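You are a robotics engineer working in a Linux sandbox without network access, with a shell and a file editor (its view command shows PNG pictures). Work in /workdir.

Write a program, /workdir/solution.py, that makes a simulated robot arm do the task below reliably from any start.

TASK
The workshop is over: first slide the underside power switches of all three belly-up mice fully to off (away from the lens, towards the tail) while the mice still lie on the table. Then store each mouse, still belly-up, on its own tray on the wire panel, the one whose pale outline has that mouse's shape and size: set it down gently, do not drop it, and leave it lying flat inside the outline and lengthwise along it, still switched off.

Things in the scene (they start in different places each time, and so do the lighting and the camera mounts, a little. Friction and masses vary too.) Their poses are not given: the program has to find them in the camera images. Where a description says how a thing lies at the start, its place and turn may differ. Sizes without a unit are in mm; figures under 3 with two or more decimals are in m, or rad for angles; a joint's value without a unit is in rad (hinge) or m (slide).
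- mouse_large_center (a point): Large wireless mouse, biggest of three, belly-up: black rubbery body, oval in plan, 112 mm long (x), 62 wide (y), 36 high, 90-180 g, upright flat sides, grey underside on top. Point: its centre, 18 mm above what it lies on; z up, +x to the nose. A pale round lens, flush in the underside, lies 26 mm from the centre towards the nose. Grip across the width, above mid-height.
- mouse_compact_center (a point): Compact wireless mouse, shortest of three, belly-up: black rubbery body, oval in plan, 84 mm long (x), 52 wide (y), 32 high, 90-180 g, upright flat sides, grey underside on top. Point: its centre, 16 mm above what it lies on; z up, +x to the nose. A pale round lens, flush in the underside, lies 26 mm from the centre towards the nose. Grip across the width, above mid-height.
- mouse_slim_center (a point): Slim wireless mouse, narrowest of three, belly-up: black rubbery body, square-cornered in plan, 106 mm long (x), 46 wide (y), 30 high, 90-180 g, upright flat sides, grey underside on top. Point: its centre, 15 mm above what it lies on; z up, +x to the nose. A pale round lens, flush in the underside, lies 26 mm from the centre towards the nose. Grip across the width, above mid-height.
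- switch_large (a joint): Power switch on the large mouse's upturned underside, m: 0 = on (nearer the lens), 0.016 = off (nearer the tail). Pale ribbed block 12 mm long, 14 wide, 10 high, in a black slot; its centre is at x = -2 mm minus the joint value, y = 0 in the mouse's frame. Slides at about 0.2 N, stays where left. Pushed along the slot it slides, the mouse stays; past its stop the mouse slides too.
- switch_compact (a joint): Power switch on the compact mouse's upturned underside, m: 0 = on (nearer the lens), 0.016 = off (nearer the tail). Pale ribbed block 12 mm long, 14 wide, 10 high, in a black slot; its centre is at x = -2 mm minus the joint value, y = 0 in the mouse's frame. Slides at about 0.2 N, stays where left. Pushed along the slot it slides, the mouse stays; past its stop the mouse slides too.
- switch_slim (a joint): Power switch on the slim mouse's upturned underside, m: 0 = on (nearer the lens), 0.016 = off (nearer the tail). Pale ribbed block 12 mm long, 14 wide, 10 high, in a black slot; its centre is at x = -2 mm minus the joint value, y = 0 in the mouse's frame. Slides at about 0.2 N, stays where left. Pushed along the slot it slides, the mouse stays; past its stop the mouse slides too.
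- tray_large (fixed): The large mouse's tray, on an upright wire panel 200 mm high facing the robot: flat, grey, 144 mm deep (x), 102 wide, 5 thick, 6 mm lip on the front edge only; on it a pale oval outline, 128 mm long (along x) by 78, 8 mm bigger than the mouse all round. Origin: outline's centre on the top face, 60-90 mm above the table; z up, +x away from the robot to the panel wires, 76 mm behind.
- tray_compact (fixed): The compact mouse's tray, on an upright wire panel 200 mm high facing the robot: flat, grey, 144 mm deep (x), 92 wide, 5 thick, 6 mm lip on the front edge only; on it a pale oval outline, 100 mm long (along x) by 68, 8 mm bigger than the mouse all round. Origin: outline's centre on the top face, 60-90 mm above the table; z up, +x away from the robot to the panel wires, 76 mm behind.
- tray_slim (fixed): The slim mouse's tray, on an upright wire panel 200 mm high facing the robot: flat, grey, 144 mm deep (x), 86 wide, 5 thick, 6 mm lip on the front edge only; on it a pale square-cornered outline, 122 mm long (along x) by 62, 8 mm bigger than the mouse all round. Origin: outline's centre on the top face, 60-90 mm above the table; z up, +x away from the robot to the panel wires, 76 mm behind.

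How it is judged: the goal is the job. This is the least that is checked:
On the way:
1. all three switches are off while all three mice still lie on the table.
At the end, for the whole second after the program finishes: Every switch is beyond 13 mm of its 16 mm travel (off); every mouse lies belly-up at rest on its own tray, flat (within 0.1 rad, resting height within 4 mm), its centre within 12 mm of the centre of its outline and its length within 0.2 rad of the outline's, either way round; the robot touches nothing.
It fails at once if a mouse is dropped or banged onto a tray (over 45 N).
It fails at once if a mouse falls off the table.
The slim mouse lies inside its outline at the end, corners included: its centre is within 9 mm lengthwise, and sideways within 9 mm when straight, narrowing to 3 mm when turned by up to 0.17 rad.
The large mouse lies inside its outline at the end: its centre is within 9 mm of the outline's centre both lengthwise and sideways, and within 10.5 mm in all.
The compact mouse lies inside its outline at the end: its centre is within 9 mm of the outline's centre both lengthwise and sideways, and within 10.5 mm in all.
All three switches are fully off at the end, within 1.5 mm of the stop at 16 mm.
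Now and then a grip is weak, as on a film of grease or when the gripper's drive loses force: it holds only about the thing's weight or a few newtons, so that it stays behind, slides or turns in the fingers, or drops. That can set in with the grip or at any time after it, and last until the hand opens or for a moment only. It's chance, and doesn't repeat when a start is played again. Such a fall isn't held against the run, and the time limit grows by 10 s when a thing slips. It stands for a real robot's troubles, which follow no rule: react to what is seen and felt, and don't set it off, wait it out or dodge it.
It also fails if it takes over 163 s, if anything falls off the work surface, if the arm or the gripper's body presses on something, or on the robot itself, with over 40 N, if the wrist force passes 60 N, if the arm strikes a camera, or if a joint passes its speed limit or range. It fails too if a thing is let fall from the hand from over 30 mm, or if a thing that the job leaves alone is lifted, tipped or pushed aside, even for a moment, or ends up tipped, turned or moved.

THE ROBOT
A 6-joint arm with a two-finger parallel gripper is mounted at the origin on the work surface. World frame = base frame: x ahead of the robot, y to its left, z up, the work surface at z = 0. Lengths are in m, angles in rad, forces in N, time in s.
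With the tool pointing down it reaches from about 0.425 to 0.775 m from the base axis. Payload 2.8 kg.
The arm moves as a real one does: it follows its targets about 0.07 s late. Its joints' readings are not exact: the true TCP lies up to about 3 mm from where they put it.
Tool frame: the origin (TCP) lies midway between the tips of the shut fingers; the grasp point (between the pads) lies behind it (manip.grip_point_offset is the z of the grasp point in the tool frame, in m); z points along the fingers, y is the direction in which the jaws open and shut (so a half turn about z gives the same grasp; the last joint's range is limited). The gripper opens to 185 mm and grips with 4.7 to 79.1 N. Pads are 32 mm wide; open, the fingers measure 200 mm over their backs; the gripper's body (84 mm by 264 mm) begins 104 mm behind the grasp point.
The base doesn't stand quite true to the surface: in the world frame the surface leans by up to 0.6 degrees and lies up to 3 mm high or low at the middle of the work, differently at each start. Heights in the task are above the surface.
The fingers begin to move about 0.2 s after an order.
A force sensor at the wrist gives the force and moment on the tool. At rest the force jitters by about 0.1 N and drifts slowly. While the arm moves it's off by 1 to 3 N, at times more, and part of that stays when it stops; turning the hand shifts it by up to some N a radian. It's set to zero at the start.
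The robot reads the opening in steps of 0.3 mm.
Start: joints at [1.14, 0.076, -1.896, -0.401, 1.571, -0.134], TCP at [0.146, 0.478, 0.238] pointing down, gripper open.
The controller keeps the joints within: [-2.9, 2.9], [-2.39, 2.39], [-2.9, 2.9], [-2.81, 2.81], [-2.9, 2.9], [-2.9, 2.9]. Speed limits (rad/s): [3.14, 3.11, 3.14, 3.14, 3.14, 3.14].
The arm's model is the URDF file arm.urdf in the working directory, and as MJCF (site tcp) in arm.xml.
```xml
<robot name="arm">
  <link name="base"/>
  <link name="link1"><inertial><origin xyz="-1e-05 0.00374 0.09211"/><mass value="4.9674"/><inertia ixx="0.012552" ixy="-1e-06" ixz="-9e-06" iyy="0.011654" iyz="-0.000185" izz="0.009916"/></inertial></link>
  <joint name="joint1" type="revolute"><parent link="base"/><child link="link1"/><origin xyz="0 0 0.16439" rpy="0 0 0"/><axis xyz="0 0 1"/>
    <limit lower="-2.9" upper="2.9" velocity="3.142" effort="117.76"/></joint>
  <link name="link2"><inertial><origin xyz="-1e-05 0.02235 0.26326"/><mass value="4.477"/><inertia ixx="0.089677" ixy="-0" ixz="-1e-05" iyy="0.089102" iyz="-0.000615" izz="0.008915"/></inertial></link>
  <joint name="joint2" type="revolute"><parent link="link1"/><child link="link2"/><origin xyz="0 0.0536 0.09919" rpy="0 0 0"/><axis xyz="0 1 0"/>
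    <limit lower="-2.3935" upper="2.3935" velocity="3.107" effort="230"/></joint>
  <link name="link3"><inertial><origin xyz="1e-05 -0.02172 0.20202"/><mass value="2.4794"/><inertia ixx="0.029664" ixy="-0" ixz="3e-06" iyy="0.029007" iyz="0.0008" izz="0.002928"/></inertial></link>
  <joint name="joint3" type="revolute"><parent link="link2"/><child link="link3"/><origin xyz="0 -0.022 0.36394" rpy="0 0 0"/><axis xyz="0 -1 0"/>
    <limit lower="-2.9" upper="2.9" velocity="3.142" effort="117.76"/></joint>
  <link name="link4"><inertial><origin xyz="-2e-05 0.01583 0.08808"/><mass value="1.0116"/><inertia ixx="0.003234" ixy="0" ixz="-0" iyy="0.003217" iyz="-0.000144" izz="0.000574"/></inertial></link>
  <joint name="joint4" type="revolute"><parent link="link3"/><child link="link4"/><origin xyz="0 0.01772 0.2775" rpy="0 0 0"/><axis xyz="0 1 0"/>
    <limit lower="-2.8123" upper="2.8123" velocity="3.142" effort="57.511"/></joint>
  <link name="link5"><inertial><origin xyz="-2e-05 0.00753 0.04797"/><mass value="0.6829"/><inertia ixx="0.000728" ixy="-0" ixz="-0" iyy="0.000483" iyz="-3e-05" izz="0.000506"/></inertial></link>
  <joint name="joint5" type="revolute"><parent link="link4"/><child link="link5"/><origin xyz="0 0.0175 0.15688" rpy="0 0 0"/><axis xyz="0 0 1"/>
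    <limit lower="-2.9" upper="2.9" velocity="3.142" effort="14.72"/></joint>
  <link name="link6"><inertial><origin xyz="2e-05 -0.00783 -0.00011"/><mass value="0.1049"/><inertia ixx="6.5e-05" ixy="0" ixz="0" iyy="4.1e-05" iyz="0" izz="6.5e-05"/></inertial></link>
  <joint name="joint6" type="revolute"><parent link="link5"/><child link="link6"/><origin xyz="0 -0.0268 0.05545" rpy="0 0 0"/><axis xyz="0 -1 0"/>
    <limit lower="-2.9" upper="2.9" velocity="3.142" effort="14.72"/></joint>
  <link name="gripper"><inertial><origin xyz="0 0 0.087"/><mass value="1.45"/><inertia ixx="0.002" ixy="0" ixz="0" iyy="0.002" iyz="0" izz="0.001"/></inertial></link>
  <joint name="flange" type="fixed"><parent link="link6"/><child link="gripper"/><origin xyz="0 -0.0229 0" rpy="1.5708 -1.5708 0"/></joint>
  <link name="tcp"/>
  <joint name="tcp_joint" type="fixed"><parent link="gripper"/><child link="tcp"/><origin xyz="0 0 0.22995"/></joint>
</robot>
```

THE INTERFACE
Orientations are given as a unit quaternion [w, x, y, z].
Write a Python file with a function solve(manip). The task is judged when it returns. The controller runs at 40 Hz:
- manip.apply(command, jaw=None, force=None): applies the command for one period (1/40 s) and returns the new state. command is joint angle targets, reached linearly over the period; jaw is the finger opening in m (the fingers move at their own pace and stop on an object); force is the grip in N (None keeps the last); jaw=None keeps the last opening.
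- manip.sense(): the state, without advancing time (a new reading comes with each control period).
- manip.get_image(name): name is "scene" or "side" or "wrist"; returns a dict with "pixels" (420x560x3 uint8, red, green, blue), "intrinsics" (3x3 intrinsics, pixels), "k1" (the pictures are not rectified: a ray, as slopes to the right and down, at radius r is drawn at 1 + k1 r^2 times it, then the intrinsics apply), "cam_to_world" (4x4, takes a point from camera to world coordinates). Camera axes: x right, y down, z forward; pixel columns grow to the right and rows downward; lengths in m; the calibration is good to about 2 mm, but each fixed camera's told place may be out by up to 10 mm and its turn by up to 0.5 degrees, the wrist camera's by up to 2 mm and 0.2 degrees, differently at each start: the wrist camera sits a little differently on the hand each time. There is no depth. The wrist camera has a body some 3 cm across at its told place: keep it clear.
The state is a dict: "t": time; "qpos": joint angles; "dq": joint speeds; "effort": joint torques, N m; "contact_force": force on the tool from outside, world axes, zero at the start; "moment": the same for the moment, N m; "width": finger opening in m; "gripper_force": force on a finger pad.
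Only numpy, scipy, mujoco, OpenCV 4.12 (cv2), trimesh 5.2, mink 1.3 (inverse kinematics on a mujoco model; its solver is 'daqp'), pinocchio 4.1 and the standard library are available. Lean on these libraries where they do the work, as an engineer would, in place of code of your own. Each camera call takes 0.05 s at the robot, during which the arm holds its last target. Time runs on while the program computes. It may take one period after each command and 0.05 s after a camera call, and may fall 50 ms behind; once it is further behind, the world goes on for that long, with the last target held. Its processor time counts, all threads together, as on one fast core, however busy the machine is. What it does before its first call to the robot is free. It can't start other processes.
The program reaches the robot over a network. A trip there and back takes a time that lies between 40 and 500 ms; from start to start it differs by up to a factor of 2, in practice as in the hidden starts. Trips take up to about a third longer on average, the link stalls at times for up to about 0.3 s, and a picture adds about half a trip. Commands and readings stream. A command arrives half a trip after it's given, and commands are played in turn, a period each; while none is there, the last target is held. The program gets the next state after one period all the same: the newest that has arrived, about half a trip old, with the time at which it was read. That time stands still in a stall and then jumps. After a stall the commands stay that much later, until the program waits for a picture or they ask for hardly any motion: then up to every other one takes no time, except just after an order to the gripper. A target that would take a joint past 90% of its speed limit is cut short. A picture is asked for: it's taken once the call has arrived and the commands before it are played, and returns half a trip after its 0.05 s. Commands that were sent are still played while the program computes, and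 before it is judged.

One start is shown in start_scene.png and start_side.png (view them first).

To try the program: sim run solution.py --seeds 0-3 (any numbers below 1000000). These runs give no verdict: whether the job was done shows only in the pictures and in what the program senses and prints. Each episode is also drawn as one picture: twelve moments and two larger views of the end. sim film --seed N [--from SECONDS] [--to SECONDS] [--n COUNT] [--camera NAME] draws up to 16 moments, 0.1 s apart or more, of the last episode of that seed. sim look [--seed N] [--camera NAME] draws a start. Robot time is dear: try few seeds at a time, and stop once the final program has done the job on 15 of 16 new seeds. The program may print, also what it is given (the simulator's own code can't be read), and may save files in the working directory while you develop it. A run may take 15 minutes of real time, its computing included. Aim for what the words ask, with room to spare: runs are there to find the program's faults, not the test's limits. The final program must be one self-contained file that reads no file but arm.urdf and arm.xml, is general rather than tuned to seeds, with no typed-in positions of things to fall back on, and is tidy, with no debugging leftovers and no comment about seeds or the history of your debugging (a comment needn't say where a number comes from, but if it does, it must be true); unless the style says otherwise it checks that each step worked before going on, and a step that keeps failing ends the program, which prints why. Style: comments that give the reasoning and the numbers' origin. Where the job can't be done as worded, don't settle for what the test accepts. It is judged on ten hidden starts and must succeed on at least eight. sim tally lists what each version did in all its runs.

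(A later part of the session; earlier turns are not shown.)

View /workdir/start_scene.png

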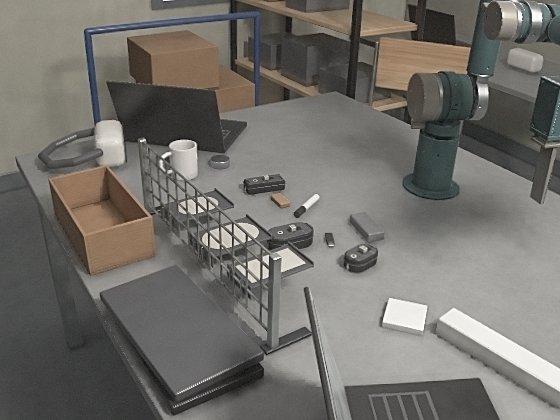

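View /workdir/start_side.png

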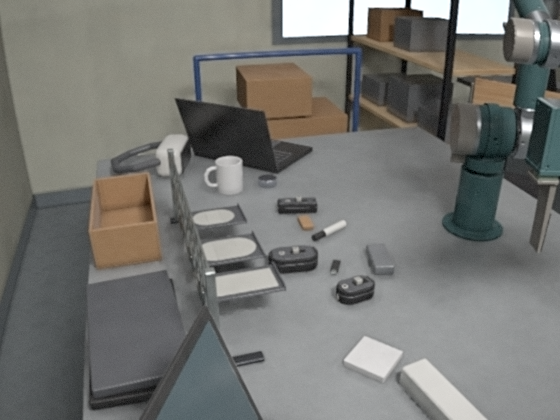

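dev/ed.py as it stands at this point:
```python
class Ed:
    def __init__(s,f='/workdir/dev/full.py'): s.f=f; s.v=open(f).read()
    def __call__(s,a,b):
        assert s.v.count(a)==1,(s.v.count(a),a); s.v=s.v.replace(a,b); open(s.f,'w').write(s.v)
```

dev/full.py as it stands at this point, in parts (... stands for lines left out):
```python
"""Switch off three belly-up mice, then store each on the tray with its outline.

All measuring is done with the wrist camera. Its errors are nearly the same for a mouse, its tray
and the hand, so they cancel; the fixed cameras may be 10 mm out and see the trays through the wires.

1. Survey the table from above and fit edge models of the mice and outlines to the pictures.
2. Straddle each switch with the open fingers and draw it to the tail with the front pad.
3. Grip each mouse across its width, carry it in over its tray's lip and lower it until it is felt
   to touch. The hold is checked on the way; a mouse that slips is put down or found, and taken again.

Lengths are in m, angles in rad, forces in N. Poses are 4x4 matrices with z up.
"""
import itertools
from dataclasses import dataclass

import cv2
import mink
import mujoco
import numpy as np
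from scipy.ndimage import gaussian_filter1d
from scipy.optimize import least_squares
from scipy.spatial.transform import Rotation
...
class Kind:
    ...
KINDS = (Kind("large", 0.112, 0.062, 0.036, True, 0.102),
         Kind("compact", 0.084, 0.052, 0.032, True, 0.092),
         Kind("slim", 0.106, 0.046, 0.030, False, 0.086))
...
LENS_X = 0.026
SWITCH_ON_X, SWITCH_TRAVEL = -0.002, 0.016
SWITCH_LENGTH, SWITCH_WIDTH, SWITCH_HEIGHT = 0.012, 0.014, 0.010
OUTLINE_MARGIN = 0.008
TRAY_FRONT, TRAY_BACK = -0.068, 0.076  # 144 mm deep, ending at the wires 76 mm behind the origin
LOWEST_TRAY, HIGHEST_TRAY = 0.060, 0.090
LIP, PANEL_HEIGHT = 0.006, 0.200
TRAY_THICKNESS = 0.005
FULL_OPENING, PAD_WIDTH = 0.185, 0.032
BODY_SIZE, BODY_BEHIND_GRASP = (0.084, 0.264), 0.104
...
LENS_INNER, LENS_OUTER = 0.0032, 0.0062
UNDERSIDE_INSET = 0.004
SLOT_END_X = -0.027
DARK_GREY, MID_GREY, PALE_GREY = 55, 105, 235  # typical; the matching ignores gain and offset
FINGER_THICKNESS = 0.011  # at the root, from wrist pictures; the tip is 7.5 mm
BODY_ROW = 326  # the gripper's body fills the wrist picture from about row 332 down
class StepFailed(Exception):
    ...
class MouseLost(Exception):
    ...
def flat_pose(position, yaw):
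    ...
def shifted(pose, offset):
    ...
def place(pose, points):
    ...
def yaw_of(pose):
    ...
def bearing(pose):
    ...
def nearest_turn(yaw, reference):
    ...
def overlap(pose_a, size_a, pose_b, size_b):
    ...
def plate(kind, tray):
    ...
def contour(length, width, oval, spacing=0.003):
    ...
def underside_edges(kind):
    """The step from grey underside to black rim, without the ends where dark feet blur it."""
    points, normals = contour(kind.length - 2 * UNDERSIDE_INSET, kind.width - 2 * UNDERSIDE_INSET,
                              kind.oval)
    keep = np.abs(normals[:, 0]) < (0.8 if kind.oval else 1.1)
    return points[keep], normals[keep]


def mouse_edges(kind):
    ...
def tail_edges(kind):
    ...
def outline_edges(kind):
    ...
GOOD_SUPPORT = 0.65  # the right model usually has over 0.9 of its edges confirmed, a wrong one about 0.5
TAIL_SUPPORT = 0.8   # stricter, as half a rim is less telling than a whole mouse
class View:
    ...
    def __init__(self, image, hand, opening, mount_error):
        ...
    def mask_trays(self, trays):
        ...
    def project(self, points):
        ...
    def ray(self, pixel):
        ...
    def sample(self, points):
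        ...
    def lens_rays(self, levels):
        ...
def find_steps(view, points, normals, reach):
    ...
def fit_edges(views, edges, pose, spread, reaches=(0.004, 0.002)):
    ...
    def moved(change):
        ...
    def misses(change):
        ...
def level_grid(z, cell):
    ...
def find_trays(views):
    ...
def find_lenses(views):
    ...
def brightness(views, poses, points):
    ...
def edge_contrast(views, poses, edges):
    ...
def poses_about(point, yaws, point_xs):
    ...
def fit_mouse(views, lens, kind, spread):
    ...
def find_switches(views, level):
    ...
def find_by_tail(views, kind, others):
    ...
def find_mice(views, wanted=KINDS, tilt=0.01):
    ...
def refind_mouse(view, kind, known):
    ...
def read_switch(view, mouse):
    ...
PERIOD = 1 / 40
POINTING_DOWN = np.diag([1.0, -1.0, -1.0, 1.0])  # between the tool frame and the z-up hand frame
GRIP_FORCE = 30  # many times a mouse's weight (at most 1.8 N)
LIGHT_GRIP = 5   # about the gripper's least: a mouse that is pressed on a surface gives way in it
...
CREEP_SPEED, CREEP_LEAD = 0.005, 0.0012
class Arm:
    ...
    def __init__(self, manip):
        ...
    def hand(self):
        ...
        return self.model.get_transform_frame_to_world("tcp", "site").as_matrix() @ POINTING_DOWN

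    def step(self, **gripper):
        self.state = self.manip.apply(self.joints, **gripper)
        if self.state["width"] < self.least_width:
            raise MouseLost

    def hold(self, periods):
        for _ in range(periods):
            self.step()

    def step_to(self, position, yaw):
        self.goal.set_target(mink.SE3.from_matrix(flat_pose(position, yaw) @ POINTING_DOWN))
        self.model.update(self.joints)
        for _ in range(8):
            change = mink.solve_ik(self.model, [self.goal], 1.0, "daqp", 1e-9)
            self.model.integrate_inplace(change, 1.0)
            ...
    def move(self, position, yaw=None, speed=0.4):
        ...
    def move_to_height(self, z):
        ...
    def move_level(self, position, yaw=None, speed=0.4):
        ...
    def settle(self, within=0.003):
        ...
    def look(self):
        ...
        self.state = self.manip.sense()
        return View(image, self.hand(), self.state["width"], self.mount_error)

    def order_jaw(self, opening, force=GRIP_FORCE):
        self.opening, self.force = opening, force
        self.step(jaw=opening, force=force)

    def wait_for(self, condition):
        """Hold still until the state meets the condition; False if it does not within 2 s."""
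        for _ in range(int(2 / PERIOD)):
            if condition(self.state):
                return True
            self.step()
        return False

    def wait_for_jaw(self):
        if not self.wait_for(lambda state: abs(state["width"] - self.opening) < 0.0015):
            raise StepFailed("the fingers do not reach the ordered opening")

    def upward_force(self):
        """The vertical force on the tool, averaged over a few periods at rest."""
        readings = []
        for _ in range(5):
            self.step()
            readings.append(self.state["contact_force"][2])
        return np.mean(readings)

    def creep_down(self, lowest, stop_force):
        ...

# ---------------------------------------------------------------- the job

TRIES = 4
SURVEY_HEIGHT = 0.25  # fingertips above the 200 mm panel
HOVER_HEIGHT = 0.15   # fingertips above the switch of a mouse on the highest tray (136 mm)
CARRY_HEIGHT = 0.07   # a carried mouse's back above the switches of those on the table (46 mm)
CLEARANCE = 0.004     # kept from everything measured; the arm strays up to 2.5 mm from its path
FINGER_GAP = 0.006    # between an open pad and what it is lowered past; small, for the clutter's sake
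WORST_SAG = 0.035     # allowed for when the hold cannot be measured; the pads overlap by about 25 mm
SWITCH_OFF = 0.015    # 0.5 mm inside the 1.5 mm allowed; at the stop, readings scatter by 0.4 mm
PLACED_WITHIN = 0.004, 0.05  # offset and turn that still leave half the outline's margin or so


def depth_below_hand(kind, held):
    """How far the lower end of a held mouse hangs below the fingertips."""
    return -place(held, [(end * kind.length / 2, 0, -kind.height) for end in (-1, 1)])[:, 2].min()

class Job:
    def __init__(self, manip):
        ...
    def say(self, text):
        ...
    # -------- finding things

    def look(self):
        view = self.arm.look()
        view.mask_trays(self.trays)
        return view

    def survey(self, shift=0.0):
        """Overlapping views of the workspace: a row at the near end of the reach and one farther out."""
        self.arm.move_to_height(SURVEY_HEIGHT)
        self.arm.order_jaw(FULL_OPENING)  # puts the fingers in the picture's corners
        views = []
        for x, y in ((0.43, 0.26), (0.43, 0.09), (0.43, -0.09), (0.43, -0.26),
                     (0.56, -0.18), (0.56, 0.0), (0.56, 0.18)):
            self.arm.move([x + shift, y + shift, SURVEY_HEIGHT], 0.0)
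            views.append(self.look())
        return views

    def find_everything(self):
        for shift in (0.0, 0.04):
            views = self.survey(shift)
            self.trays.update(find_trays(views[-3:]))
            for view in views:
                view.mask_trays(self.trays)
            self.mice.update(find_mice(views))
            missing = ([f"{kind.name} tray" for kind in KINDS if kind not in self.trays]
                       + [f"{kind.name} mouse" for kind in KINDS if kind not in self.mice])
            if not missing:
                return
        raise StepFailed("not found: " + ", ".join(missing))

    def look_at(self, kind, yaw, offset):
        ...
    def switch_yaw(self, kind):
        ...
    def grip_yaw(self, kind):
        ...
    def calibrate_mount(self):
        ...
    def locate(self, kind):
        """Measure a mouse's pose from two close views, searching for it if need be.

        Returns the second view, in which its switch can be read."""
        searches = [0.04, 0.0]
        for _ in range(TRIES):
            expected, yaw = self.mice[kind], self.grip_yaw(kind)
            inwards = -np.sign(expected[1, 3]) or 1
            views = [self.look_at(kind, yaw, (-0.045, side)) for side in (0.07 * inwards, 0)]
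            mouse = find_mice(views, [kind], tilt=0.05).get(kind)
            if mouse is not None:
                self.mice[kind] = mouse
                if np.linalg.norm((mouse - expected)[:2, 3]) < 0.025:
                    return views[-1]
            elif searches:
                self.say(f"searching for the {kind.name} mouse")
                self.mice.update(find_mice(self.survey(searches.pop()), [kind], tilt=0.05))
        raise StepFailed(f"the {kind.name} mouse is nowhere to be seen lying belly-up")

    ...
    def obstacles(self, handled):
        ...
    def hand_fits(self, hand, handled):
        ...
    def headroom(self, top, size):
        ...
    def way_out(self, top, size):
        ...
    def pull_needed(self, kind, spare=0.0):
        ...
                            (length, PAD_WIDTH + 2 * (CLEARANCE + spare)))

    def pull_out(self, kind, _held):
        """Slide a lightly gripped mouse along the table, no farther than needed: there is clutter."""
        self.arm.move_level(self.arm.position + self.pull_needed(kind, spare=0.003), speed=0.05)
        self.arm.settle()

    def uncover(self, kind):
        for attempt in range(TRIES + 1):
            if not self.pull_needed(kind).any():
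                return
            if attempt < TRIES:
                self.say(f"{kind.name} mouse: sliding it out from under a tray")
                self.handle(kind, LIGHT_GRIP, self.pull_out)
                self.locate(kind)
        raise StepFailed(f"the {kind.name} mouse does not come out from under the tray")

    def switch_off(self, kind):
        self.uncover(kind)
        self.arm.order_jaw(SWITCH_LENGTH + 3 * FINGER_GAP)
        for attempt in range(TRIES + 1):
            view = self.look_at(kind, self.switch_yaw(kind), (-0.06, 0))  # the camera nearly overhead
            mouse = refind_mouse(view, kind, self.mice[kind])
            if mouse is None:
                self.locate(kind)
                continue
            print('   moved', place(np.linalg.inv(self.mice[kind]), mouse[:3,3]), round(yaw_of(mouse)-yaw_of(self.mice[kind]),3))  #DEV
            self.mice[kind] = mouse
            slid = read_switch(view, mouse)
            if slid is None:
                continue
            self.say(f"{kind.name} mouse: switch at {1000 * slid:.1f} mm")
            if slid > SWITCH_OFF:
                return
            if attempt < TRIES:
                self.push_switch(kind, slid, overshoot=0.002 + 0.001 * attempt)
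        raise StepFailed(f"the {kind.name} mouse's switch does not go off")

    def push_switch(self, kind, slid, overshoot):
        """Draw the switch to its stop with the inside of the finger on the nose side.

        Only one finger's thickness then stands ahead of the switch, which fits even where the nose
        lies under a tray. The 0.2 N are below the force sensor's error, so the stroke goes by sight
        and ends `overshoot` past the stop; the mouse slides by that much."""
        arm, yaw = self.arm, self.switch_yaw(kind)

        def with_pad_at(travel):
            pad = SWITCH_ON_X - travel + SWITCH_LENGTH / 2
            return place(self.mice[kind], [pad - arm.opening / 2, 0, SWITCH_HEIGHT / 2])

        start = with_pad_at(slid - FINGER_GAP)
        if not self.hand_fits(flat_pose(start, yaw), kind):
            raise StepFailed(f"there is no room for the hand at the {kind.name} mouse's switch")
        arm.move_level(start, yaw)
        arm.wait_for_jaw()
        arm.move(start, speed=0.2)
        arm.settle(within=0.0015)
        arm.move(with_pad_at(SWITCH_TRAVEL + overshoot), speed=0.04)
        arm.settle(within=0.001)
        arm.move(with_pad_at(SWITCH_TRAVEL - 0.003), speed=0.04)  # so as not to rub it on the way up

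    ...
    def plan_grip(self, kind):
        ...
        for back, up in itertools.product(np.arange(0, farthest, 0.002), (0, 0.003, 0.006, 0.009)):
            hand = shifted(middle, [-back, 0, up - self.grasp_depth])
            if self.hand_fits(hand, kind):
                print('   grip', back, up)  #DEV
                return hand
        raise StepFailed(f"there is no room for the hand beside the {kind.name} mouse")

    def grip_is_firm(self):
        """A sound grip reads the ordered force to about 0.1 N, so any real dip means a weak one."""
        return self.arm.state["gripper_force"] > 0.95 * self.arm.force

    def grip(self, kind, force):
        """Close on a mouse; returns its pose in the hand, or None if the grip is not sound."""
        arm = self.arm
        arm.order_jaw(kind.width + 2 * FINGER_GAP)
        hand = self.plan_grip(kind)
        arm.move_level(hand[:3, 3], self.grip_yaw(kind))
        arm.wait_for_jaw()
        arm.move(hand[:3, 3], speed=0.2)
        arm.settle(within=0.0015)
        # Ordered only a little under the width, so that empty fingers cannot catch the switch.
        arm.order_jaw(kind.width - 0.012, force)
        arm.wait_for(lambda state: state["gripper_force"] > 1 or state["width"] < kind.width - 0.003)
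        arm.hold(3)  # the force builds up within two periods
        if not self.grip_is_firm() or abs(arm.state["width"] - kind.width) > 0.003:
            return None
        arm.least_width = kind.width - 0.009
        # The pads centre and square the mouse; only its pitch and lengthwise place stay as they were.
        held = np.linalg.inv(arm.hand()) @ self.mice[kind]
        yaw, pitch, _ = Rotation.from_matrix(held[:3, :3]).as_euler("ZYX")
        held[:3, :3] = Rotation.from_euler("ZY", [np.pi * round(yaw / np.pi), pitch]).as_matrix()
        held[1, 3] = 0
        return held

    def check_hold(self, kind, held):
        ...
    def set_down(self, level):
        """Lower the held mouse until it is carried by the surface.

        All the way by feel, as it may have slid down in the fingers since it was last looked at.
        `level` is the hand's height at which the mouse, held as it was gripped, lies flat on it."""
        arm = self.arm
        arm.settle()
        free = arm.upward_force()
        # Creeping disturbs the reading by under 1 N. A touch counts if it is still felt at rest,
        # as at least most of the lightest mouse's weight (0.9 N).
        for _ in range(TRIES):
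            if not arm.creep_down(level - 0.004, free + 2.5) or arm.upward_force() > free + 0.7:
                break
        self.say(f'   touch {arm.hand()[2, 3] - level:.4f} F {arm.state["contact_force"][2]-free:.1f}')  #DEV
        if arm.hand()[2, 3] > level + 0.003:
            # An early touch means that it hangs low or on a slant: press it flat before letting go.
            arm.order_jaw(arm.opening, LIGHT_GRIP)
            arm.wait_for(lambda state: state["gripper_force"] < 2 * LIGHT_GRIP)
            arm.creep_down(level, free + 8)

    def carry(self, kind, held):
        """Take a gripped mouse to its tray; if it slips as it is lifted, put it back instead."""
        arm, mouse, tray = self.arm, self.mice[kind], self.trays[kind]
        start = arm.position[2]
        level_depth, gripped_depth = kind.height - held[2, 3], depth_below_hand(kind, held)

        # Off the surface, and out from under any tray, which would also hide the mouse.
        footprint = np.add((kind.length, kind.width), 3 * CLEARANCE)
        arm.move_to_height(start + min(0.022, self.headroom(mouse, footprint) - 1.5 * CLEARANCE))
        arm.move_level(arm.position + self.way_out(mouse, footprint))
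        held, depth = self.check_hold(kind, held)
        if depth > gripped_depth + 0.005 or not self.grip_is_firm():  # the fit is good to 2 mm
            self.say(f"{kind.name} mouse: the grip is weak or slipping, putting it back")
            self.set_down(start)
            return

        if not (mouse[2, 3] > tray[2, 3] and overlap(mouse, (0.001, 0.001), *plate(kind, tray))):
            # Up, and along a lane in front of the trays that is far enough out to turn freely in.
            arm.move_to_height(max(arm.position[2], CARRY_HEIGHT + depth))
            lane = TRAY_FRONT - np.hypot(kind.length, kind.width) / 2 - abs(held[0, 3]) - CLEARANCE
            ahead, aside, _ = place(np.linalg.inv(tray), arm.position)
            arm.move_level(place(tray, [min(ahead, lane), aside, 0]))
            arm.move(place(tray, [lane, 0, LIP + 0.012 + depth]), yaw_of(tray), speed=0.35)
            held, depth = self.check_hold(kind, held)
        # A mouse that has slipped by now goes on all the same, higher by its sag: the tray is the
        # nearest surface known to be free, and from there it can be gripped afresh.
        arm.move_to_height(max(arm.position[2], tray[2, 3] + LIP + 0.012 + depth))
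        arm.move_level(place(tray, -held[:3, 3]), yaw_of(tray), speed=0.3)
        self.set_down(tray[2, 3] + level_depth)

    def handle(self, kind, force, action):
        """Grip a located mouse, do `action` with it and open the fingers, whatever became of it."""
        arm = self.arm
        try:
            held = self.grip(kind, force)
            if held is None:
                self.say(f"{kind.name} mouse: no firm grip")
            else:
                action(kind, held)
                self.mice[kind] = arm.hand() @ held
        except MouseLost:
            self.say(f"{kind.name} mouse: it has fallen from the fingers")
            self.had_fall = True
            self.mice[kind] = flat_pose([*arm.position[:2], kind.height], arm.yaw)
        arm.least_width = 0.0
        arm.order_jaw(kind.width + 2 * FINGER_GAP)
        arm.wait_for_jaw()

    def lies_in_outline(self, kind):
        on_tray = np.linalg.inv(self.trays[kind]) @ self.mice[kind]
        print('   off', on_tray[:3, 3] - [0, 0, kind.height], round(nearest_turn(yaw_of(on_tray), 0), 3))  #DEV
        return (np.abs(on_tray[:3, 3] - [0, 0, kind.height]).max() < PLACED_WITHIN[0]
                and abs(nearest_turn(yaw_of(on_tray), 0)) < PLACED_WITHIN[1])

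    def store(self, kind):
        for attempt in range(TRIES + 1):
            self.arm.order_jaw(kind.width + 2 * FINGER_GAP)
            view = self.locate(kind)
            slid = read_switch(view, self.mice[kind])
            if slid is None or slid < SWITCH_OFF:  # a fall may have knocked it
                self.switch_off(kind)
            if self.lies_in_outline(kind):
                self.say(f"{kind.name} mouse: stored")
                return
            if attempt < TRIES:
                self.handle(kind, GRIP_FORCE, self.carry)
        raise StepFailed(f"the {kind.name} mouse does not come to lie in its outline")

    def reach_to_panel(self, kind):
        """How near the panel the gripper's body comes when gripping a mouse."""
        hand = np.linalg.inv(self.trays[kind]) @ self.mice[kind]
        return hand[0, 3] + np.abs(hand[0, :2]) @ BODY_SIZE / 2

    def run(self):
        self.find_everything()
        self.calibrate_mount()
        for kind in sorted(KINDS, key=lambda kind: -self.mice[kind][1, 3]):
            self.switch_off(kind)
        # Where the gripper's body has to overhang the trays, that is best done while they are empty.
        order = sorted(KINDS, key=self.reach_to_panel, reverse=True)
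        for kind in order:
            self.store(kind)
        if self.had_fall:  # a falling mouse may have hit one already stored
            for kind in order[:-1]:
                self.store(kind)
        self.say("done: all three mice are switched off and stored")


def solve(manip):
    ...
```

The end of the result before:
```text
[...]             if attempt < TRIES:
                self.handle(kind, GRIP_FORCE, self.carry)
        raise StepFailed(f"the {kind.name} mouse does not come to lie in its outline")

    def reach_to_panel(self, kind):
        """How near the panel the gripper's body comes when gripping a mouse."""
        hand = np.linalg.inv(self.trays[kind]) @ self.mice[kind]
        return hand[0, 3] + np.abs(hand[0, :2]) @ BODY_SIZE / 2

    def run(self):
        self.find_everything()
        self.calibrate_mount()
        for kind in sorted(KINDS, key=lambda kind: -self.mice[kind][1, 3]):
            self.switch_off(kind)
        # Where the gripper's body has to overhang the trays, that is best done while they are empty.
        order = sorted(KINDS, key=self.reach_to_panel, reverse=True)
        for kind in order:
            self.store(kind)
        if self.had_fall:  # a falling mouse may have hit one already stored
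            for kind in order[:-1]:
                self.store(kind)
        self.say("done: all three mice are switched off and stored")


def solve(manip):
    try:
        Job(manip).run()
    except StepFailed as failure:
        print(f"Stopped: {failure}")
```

```bash
cd /workdir/dev; python - <<'E'
from ed import Ed
r=Ed()
r('''        arm.least_width = 0.0
        arm.order_jaw(kind.width + 2 * FINGER_GAP)
''','''        arm.least_width = 0.0
        # The force is kept: a new one would act at once, 0.2 s before the fingers begin to open.
        arm.order_jaw(kind.width + 2 * FINGER_GAP, arm.force)
''')
r('''        arm.wait_for(lambda state: state["gripper_force"] > 1 or state["width"] < kind.width - 0.003)
        arm.hold(3)  # the force builds up within two periods
        if not self.grip_is_firm() or abs(arm.state["width"] - kind.width) > 0.003:
''','''        firm = arm.wait_for(arm.grip_is_firm, seconds=1)  # closing takes about half of that
        if not firm or abs(arm.state["width"] - kind.width) > 0.003:
''')
g='''    def grip_is_firm(self):
        """A sound grip reads the ordered force to about 0.1 N, so any real dip means a weak one."""
        return self.arm.state["gripper_force"] > 0.95 * self.arm.force

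'''
r(g,'')
r('    def upward_force',g.replace('self.arm.','self.')+'    def upward_force')
r("not self.grip_is_firm():  # the fit is good to 2 mm","not arm.grip_is_firm():  # twice the fit's scatter")
r('''    def hold(self, periods):
        for _ in range(periods):
            self.step()

''','')
r('''    def wait_for(self, condition):
        """Hold still until the state meets the condition; False if it does not within 2 s."""
        for _ in range(int(2 / PERIOD)):
            if condition(self.state):''','''    def wait_for(self, condition, seconds=2):
        """Hold still until the condition is met; False if it is not met in time."""
        for _ in range(int(seconds / PERIOD)):
            if condition():''')
r('lambda state: abs(state["width"]','lambda: abs(self.state["width"]')
r('lambda state: state["gripper_force"] < 2','lambda: arm.state["gripper_force"] < 2')
r('''2. Straddle each switch with the open fingers and draw it to the tail with the front pad.
3. Grip each mouse across its width, carry it in over its tray's lip and lower it until it is felt
   to touch. The hold is checked on the way; a mouse that slips is put down or found, and taken again.
''','''2. Straddle each switch with the open fingers and draw it to the tail with the front pad. A mouse
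   that starts too far under a tray for this is first slid out along the table.
3. Grip each mouse across its width, carry it in over its tray's lip and lower it until it is felt
   to touch. The hold is checked on the way; a mouse that slips is put down, or found where it
   fell, and taken again. Its place and its switch are checked once it lies on the tray.
''')
r('''so they cancel; the fixed cameras may be 10 mm out and see the trays through the wires.''','''so they largely cancel; the fixed cameras may be 10 mm out.''')
r("The 0.2 N are below the force sensor's error, so the stroke goes by sight\n        and ends","The switch's 0.2 N is lost in the force sensor's error, so the stroke\n        goes by sight and ends")
r("PLACED_WITHIN = 0.004, 0.05  # offset and turn that still leave half the outline's margin or so","PLACED_OFFSET, PLACED_TURN = 0.004, 0.05  # together under 7 mm of the outline's 8 mm margin")
i=r.v.index("    def lies_in_outline");j=r.v.index("    def store")
r(r.v[i:j],'''    def misplacement(self, kind):
        """A mouse's largest offset along any axis, and its turn, from lying in its outline."""
        on_tray = np.linalg.inv(self.trays[kind]) @ self.mice[kind]
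        return (np.abs(on_tray[:3, 3] - [0, 0, kind.height]).max(),
                abs(nearest_turn(yaw_of(on_tray), 0)))

''')
r('''            if self.lies_in_outline(kind):
                self.say(f"{kind.name} mouse: stored")
''','''            offset, turn = self.misplacement(kind)
            if offset < PLACED_OFFSET and turn < PLACED_TURN:
                self.say(f"{kind.name} mouse: stored, within {1000 * offset:.1f} mm and "
                         f"{turn:.3f} rad, switch at {1000 * slid:.1f} mm")
''')
r('''                self.switch_off(kind)
            offset''','''                slid = self.switch_off(kind)
            offset''')
r('''            if slid > SWITCH_OFF:
                return
''','''            if slid > SWITCH_OFF:
                return slid
''')
r('''    def switch_off(self, kind):
''','''    def switch_off(self, kind):
        """Look and push until the switch is seen to be off; returns its travel as last seen."""
''')
r('''    def store(self, kind):
''','''    def store(self, kind):
        """Look and carry until the mouse is seen to lie in its outline, switched off."""
''')
r('''    def uncover(self, kind):
''','''    def uncover(self, kind):
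        """Slide a mouse out if a tray overhangs its lens or the place for the pushing finger."""
''')
r('''        hand = np.linalg.inv(self.trays[kind]) @ self.mice[kind]
        return hand[0, 3] + np.abs(hand[0, :2]) @ BODY_SIZE / 2''','''        mouse = np.linalg.inv(self.trays[kind]) @ self.mice[kind]
        return mouse[0, 3] + np.abs(mouse[0, :2]) @ BODY_SIZE / 2''')
r("    keep = np.abs(normals[:, 0]) < (0.8 if kind.oval else 1.1)\n","    keep = (np.abs(normals[:, 0]) < 0.8) | (not kind.oval)\n")
r('without the ends where dark feet blur it.',"without an oval's tips, which dark feet touch.")
r('''        # Creeping disturbs the reading by under 1 N. A touch counts if it is still felt at rest,
        # as at least most of the lightest mouse's weight (0.9 N).''','''        # Creeping disturbs the reading by under 1 N, so 2.5 N is a touch. It counts if, at rest,
        # the surface still carries most of the lightest mouse's weight (0.9 N).''')
r('''        arm.move_to_height(start + min(0.022,''','''        arm.move_to_height(start + min(FIRST_LIFT,''')
r("LIP + 0.012 + depth]), yaw","LIP + LIP_CLEARANCE + depth]), yaw")
r("LIP + 0.012 + depth))","LIP + LIP_CLEARANCE + depth))")
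r("CLEARANCE = 0.004  ","FIRST_LIFT = 0.022    # shows a weak grip while a fall is still short (under 30 mm)\nLIP_CLEARANCE = 0.012  # leaves room for a slide in the fingers that has not been seen yet\nCLEARANCE = 0.004  ")
r('''        searches = [0.04, 0.0]
''','''        searches = list(SURVEY_SHIFTS)
''')
r("searches.pop()","searches.pop(0)")
r("for shift in (0.0, 0.04):","for shift in SURVEY_SHIFTS:")
r("def survey(self, shift=0.0):","def survey(self, shift):")
r("TRIES = 4\n","TRIES = 4\nSURVEY_SHIFTS = (0.0, 0.04)  # a second survey uses other viewpoints, in case of glare or hiding\n")
r("[:2, 3]) < 0.025:\n","[:2, 3]) < 0.025:  # else look again, centred\n")
E
cd ..; grep -v '#DEV' dev/full.py > solution.py; python -m py_compile solution.py; awk 'length>100{print FILENAME": "FNR": "length}' solution.py | wc -l; awk 'length>105{print FNR": "$0}' solution.py; sed -n 325,690p solution.py
```

```text
32
402:         poses = poses_about(spot - [0, 0, SWITCH_HEIGHT], np.linspace(-1.2, 1.2, 49),  # nose to the panel
                break
    return trays


def find_lenses(views):
    """Points where lens-like spots in two views meet, at a height at which a mouse can lie."""
    rays = [[(view.origin, ray) for ray in view.lens_rays((0.035, 0.11))] for view in views]
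    meetings = []
    for first, second in itertools.combinations(rays, 2):
        for (a, along_a), (b, along_b) in itertools.product(first, second):
            s, t = np.linalg.lstsq(np.c_[along_a, -along_b], b - a, rcond=None)[0]
            on_a, on_b = a + s * along_a, b + t * along_b
            if np.linalg.norm(on_a - on_b) < 0.004 and 0.015 < on_a[2] < 0.15:
                meetings.append((np.linalg.norm(on_a - on_b), (on_a + on_b) / 2))
    lenses = []
    for _, point in sorted(meetings, key=lambda m: m[0]):
        if all(np.linalg.norm(point - other) > 0.012 for other in lenses):
            lenses.append(point)
    return lenses


def brightness(views, poses, points):
    """Brightness of the model's points for each trial pose, averaged over the views that see them."""
    world = np.array(points) @ poses[:, :3, :3].transpose(0, 2, 1) + poses[:, None, :3, 3]
    return np.ma.masked_invalid([view.sample(world) for view in views]).mean(0)


def edge_contrast(views, poses, edges):
    """For each trial pose, the mean pale-to-dark step across the edges; clipped, so glare cannot win."""
    points, normals = edges
    pale, dark = (brightness(views, poses, points + side * normals) for side in (-0.0015, 0.0015))
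    return np.clip(pale - dark, -30, 30).mean(1)


def poses_about(point, yaws, point_xs):
    """Trial poses of a level mouse on whose centre line `point` lies, at one of `point_xs`."""
    turns = np.array([flat_pose(point, yaw) for yaw in yaws])
    return np.concatenate([shifted(turns, [-x, 0, 0]) for x in point_xs])


def fit_mouse(views, lens, kind, spread):
    """Pose and support of a mouse of the given kind whose lens is at about the given point.

    The fit starts from the heading that best shows a pale switch between plain flanks, and a rim."""
    poses = poses_about(lens, np.linspace(-np.pi, np.pi, 180, endpoint=False), [LENS_X])
    top = np.array(list(itertools.product(np.linspace(-0.005, 0.005, 5),
                                          np.linspace(-0.006, 0.006, 5), [SWITCH_HEIGHT])))
    switch = np.ma.max([brightness(views, poses, top + [SWITCH_ON_X - slid, 0, 0]).mean(1)
                        for slid in np.linspace(0, SWITCH_TRAVEL, 5)], axis=0)
    flanks = brightness(views, poses, [(x, y, 0) for x in np.linspace(-0.02, 0.02, 7)
                                       for y in (-0.014, 0.014)])
    score = (switch - flanks.mean(1) - flanks.std(1)
             + 3 * edge_contrast(views, poses, underside_edges(kind)))
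    return fit_edges(views, mouse_edges(kind), poses[np.ma.argmax(score)], spread,
                     (0.003, 0.003, 0.0015))


def find_switches(views, level):
    """Places that look like a switch, best first: a pale patch with nothing pale 15 mm around it."""
    cell = 0.0015
    grid = level_grid(level + SWITCH_HEIGHT, cell)
    ring = cv2.circle(np.zeros((21, 21), np.uint8), (10, 10), 10, 1)
    spots = []
    for view in views:
        plan = np.nan_to_num(view.sample(grid))
        standout = cv2.blur(plan, (8, 8)) - cv2.dilate(cv2.blur(plan, (3, 3)), ring)
        peaks = (standout > 20) & (standout == cv2.dilate(standout, np.ones((15, 15))))
        spots += zip(standout[peaks], grid[peaks])
    return [point for _, point in sorted(spots, key=lambda spot: -spot[0])]


def find_by_tail(views, kind, others):
    """A mouse on the table whose lens is under a tray, from its switch and tail; or None."""
    spots = [spot for spot in find_switches(views, kind.height)
             if all(np.linalg.norm((spot - mouse[:3, 3])[:2]) > 0.04 for mouse in others)]
    edges, fits = tail_edges(kind), [(None, TAIL_SUPPORT)]
    for spot in spots[:12]:
        poses = poses_about(spot - [0, 0, SWITCH_HEIGHT], np.linspace(-1.2, 1.2, 49),  # nose to the panel
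                            SWITCH_ON_X - np.linspace(0, SWITCH_TRAVEL, 9))
        guess = poses[np.ma.argmax(edge_contrast(views, poses, edges))]
        fits.append(fit_edges(views, edges, guess, (0.01, 0.01, 0.005, 0.01, 0.01, 0.2),
                              (0.003, 0.003, 0.0015)))
    return max(fits, key=lambda fit: fit[1])[0]


def find_mice(views, wanted=KINDS, tilt=0.01):
    """Poses of the belly-up mice that show in two or more views; `tilt` is how level they lie."""
    best = {}
    for lens in find_lenses(views):
        fits = {kind: fit_mouse(views, lens, kind, (0.01, 0.01, 0.01, tilt, tilt, 0.2))
                for kind in KINDS}
        kind = max(fits, key=lambda kind: fits[kind][1])
        if fits[kind][1] > best.get(kind, (None, GOOD_SUPPORT))[1]:
            best[kind] = fits[kind]
    mice = {kind: pose for kind, (pose, _) in best.items()}
    for kind in wanted:
        if kind not in mice and (pose := find_by_tail(views, kind, mice.values())) is not None:
            mice[kind] = pose
    return mice


def refind_mouse(view, kind, known):
    """The pose, from one view, of a mouse that has at most slid a little; None if it is not there."""
    expected = place(known, [LENS_X, 0, 0])
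    for ray in view.lens_rays([expected[2]]):
        lens = view.origin + ray * (expected[2] - view.origin[2]) / ray[2]
        if np.linalg.norm(lens - expected) < 0.02:
            pose, support = fit_mouse([view], lens, kind, (0.01, 0.01, 1e-5, 1e-4, 1e-4, 0.2))
            if support > GOOD_SUPPORT:
                return pose
    return None


def read_switch(view, mouse):
    """How far the switch has been slid, from an end of its pale top; None if it is hidden."""
    xs = np.arange(-0.030, 0.012, 0.0001)
    strip = np.stack(np.meshgrid(xs, np.linspace(-0.004, 0.004, 5), [SWITCH_HEIGHT]), -1)[:, :, 0]
    profile = view.sample(place(mouse, strip)).mean(0)
    if np.isnan(profile).any():
        return None
    pale = xs[profile > (profile.max() + np.percentile(profile, 30)) / 2]
    # The end face turned to the camera may look pale too, so only the far end is the top's edge.
    # Blur takes about 0.2 mm off each end of the pale patch.
    half = SWITCH_LENGTH / 2 - 0.0002
    camera_ahead = place(np.linalg.inv(mouse), view.origin)[0] > pale.mean()
    centre = pale[0] + half if camera_ahead else pale[-1] - half
    return SWITCH_ON_X - centre


# ---------------------------------------------------------------- the arm

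PERIOD = 1 / 40
POINTING_DOWN = np.diag([1.0, -1.0, -1.0, 1.0])  # between the tool frame and the z-up hand frame
GRIP_FORCE = 30  # many times a mouse's weight (at most 1.8 N)
LIGHT_GRIP = 5   # about the gripper's least: a mouse that is pressed on a surface gives way in it

# Pressing down, the force rises by 10 to 20 N per mm, and it is felt about 0.2 s late. Creeping at
# 5 mm/s, with the target never more than 1.2 mm ahead of the readings (they freeze when the link
# stalls), keeps a touch well under the 45 N that counts as a bang.
CREEP_SPEED, CREEP_LEAD = 0.005, 0.0012


class Arm:
    """Straight-line moves with the tool pointing down.

    The hand's frame is at the TCP with z up, x to the camera's side and y along the jaws' travel."""

    def __init__(self, manip):
        self.manip = manip
        self.model = mink.Configuration(mujoco.MjModel.from_xml_path("arm.xml"))
        self.goal = mink.FrameTask("tcp", "site", position_cost=1.0, orientation_cost=0.3)
        self.state = manip.sense()
        self.joints = np.array(self.state["qpos"])
        self.position, self.yaw = self.hand()[:3, 3], yaw_of(self.hand())
        self.opening, self.force = self.state["width"], GRIP_FORCE
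        self.mount_error = np.zeros(3)  # the camera's told place less its true one, in hand axes
        self.least_width = 0.0          # while carrying: any narrower and the fingers are empty

    def hand(self):
        """The hand's pose by the newest joint readings."""
        self.model.update(np.array(self.state["qpos"]))
        return self.model.get_transform_frame_to_world("tcp", "site").as_matrix() @ POINTING_DOWN

    def step(self, **gripper):
        self.state = self.manip.apply(self.joints, **gripper)
        if self.state["width"] < self.least_width:
            raise MouseLost

    def step_to(self, position, yaw):
        self.goal.set_target(mink.SE3.from_matrix(flat_pose(position, yaw) @ POINTING_DOWN))
        self.model.update(self.joints)
        for _ in range(8):
            change = mink.solve_ik(self.model, [self.goal], 1.0, "daqp", 1e-9)
            self.model.integrate_inplace(change, 1.0)
            if np.abs(change).max() < 0.002:
                break
        if np.abs(self.goal.compute_error(self.model)).max() > 0.001:
            raise StepFailed(f"the arm cannot reach {np.round(position, 3)}")
        self.joints, self.position, self.yaw = self.model.q, np.array(position, float), yaw
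        self.step()

    def move(self, position, yaw=None, speed=0.4):
        start, start_yaw = self.position, self.yaw
        shift, turn = position - start, 0 if yaw is None else yaw - start_yaw
        distance = np.linalg.norm(shift)
        # A minimum-jerk move peaks at 1.875 d/T in speed and 5.8 d/T^2 in acceleration. At most
        # 1.2 m/s^2 adds little to a mouse's weight; 1.6 rad/s is half the joints' speed limit.
        duration = max(1.875 * distance / speed, np.sqrt(5.8 * distance / 1.2),
                       1.875 * abs(turn) / 1.6, np.sqrt(5.8 * abs(turn) / 6))
        for u in np.linspace(0, 1, int(duration / PERIOD) + 2)[1:]:
            share = u ** 3 * (10 - 15 * u + 6 * u ** 2)
            self.step_to(start + share * shift, start_yaw + share * turn)

    def move_to_height(self, z):
        self.move(np.r_[self.position[:2], z])

    def move_level(self, position, yaw=None, speed=0.4):
        self.move(np.r_[position[:2], self.position[2]], yaw, speed)

    def settle(self, within=0.003):
        """Hold until the readings, which arrive late, show the arm at rest at its target.

        Joint friction leaves it up to 2.5 mm off, which the controller takes about 1 s to work off."""
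        for _ in range(int(2 / PERIOD)):
            self.step()
            error = np.linalg.norm(self.hand()[:3, 3] - self.position)
            if error < within and np.abs(self.state["dq"]).max() < 0.015:
                return
        if error > 0.005:
            raise StepFailed("the arm is held off its target")

    def look(self):
        self.settle()
        image = self.manip.get_image("wrist")
        self.state = self.manip.sense()
        return View(image, self.hand(), self.state["width"], self.mount_error)

    def order_jaw(self, opening, force=GRIP_FORCE):
        self.opening, self.force = opening, force
        self.step(jaw=opening, force=force)

    def wait_for(self, condition, seconds=2):
        """Hold still until the condition is met; False if it is not met in time."""
        for _ in range(int(seconds / PERIOD)):
            if condition():
                return True
            self.step()
        return False

    def wait_for_jaw(self):
        if not self.wait_for(lambda: abs(self.state["width"] - self.opening) < 0.0015):
            raise StepFailed("the fingers do not reach the ordered opening")

    def grip_is_firm(self):
        """A sound grip reads the ordered force to about 0.1 N, so any real dip means a weak one."""
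        return self.state["gripper_force"] > 0.95 * self.force

    def upward_force(self):
        """The vertical force on the tool, averaged over a few periods at rest."""
        readings = []
        for _ in range(5):
            self.step()
            readings.append(self.state["contact_force"][2])
        return np.mean(readings)

    def creep_down(self, lowest, stop_force):
        """Lower slowly to `lowest`; True if stopped short by the vertical force or by getting stuck."""
        waited = 0.0
        while (z := self.hand()[2, 3]) > lowest:
            if self.state["contact_force"][2] > stop_force or waited > 1.5:
                self.step_to(np.r_[self.position[:2], z], self.yaw)  # take back the lead
                return True
            waited = 0.0 if z - self.position[2] < CREEP_LEAD else waited + PERIOD
            self.step_to(self.position - [0, 0, 0 if waited else CREEP_SPEED * PERIOD], self.yaw)
        return False


# ---------------------------------------------------------------- the job

TRIES = 4
SURVEY_SHIFTS = (0.0, 0.04)  # a second survey uses other viewpoints, in case of glare or hiding
SURVEY_HEIGHT = 0.25  # fingertips above the 200 mm panel
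HOVER_HEIGHT = 0.15   # fingertips above the switch of a mouse on the highest tray (136 mm)
CARRY_HEIGHT = 0.07   # a carried mouse's back above the switches of those on the table (46 mm)
FIRST_LIFT = 0.022    # shows a weak grip while a fall is still short (under 30 mm)
LIP_CLEARANCE = 0.012  # leaves room for a slide in the fingers that has not been seen yet
CLEARANCE = 0.004     # kept from everything measured; the arm strays up to 2.5 mm from its path
FINGER_GAP = 0.006    # between an open pad and what it is lowered past; small, for the clutter's sake
WORST_SAG = 0.035     # allowed for when the hold cannot be measured; the pads overlap by about 25 mm
SWITCH_OFF = 0.015    # 0.5 mm inside the 1.5 mm allowed; at the stop, readings scatter by 0.4 mm
PLACED_OFFSET, PLACED_TURN = 0.004, 0.05  # together under 7 mm of the outline's 8 mm margin


def depth_below_hand(kind, held):
    """How far the lower end of a held mouse hangs below the fingertips."""
    return -place(held, [(end * kind.length / 2, 0, -kind.height) for end in (-1, 1)])[:, 2].min()


class Job:
    def __init__(self, manip):
        self.arm = Arm(manip)
        self.grasp_depth = -manip.grip_point_offset  # from the fingertips up to the grasp point
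        self.mice, self.trays = {}, {}
        self.had_fall = False

    def say(self, text):
        print(f"{self.arm.state['t']:5.1f} s  {text}")

    # -------- finding things

    def look(self):
        view = self.arm.look()
        view.mask_trays(self.trays)
        return view

    def survey(self, shift):
        """Overlapping views of the workspace: a row at the near end of the reach and one farther out."""
        self.arm.move_to_height(SURVEY_HEIGHT)
        self.arm.order_jaw(FULL_OPENING)  # puts the fingers in the picture's corners
        views = []
        for x, y in ((0.43, 0.26), (0.43, 0.09), (0.43, -0.09), (0.43, -0.26),
                     (0.56, -0.18), (0.56, 0.0), (0.56, 0.18)):
            self.arm.move([x + shift, y + shift, SURVEY_HEIGHT], 0.0)
            views.append(self.look())
        return views

    def find_everything(self):
        for shift in SURVEY_SHIFTS:
            views = self.survey(shift)
            self.trays.update(find_trays(views[-3:]))
            for view in views:
                view.mask_trays(self.trays)
            self.mice.update(find_mice(views))
            missing = ([f"{kind.name} tray" for kind in KINDS if kind not in self.trays]
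                       + [f"{kind.name} mouse" for kind in KINDS if kind not in self.mice])
            if not missing:
                return
        raise StepFailed("not found: " + ", ".join(missing))

    def look_at(self, kind, yaw, offset):
        """A view from above a mouse, the fingertips offset from it in hand axes so as not to hide it."""
        mouse = self.mice[kind]
        height = max(HOVER_HEIGHT, mouse[2, 3] + 0.06)
        if self.arm.position[2] < height:
            self.arm.move_to_height(height)
        self.arm.move(place(flat_pose([*mouse[:2, 3], height], yaw), [*offset, 0]), yaw)
        return self.look()

    def switch_yaw(self, kind):
        """The hand's heading with the jaws along the mouse, turned clockwise within joint 6's range."""
        return nearest_turn(yaw_of(self.mice[kind]) + np.pi / 2, bearing(self.mice[kind]) - 1.2)

    def grip_yaw(self, kind):
        """The hand's heading with the jaws across the mouse and the camera facing outwards."""
        return nearest_turn(yaw_of(self.mice[kind]), bearing(self.mice[kind]))

    def calibrate_mount(self):
        """Measure the camera's sideways mount error: it turns with the hand, a tray does not."""
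        kind = max(KINDS, key=lambda kind: self.trays[kind][1, 3])  # nearest the survey's end
        tray = self.trays[kind]
        self.arm.move_level(tray[:3, 3] + [-0.02, 0.05, 0], -np.pi / 2)
        view = self.look()
        turned, support = fit_edges([view], outline_edges(kind), tray,
                                    (0.01, 0.01, 1e-5, 1e-4, 1e-4, 0.01), (0.008, 0.002))
        if support < GOOD_SUPPORT:
            raise StepFailed(f"the {kind.name} tray is not where the survey showed it")
        error = np.linalg.solve(view.hand[:2, :2] - np.eye(2), (turned - tray)[:2, 3])
        self.arm.mount_error[:2] = error
        for pose in (*self.mice.values(), *self.trays.values()):
            pose[:2, 3] -= error  # the survey was taken at heading 0

    def locate(self, kind):
        """Measure a mouse's pose from two close views, searching for it if need be.

        Returns the second view, in which its switch can be read."""
        searches = list(SURVEY_SHIFTS)
        for _ in range(TRIES):
            expected, yaw = self.mice[kind], self.grip_yaw(kind)
            inwards = -np.sign(expected[1, 3]) or 1
            views = [self.look_at(kind, yaw, (-0.045, side)) for side in (0.07 * inwards, 0)]
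            mouse = find_mice(views, [kind], tilt=0.05).get(kind)
            if mouse is not None:
                self.mice[kind] = mouse
                if np.linalg.norm((mouse - expected)[:2, 3]) < 0.025:  # else look again, centred
                    return views[-1]
            elif searches:
```

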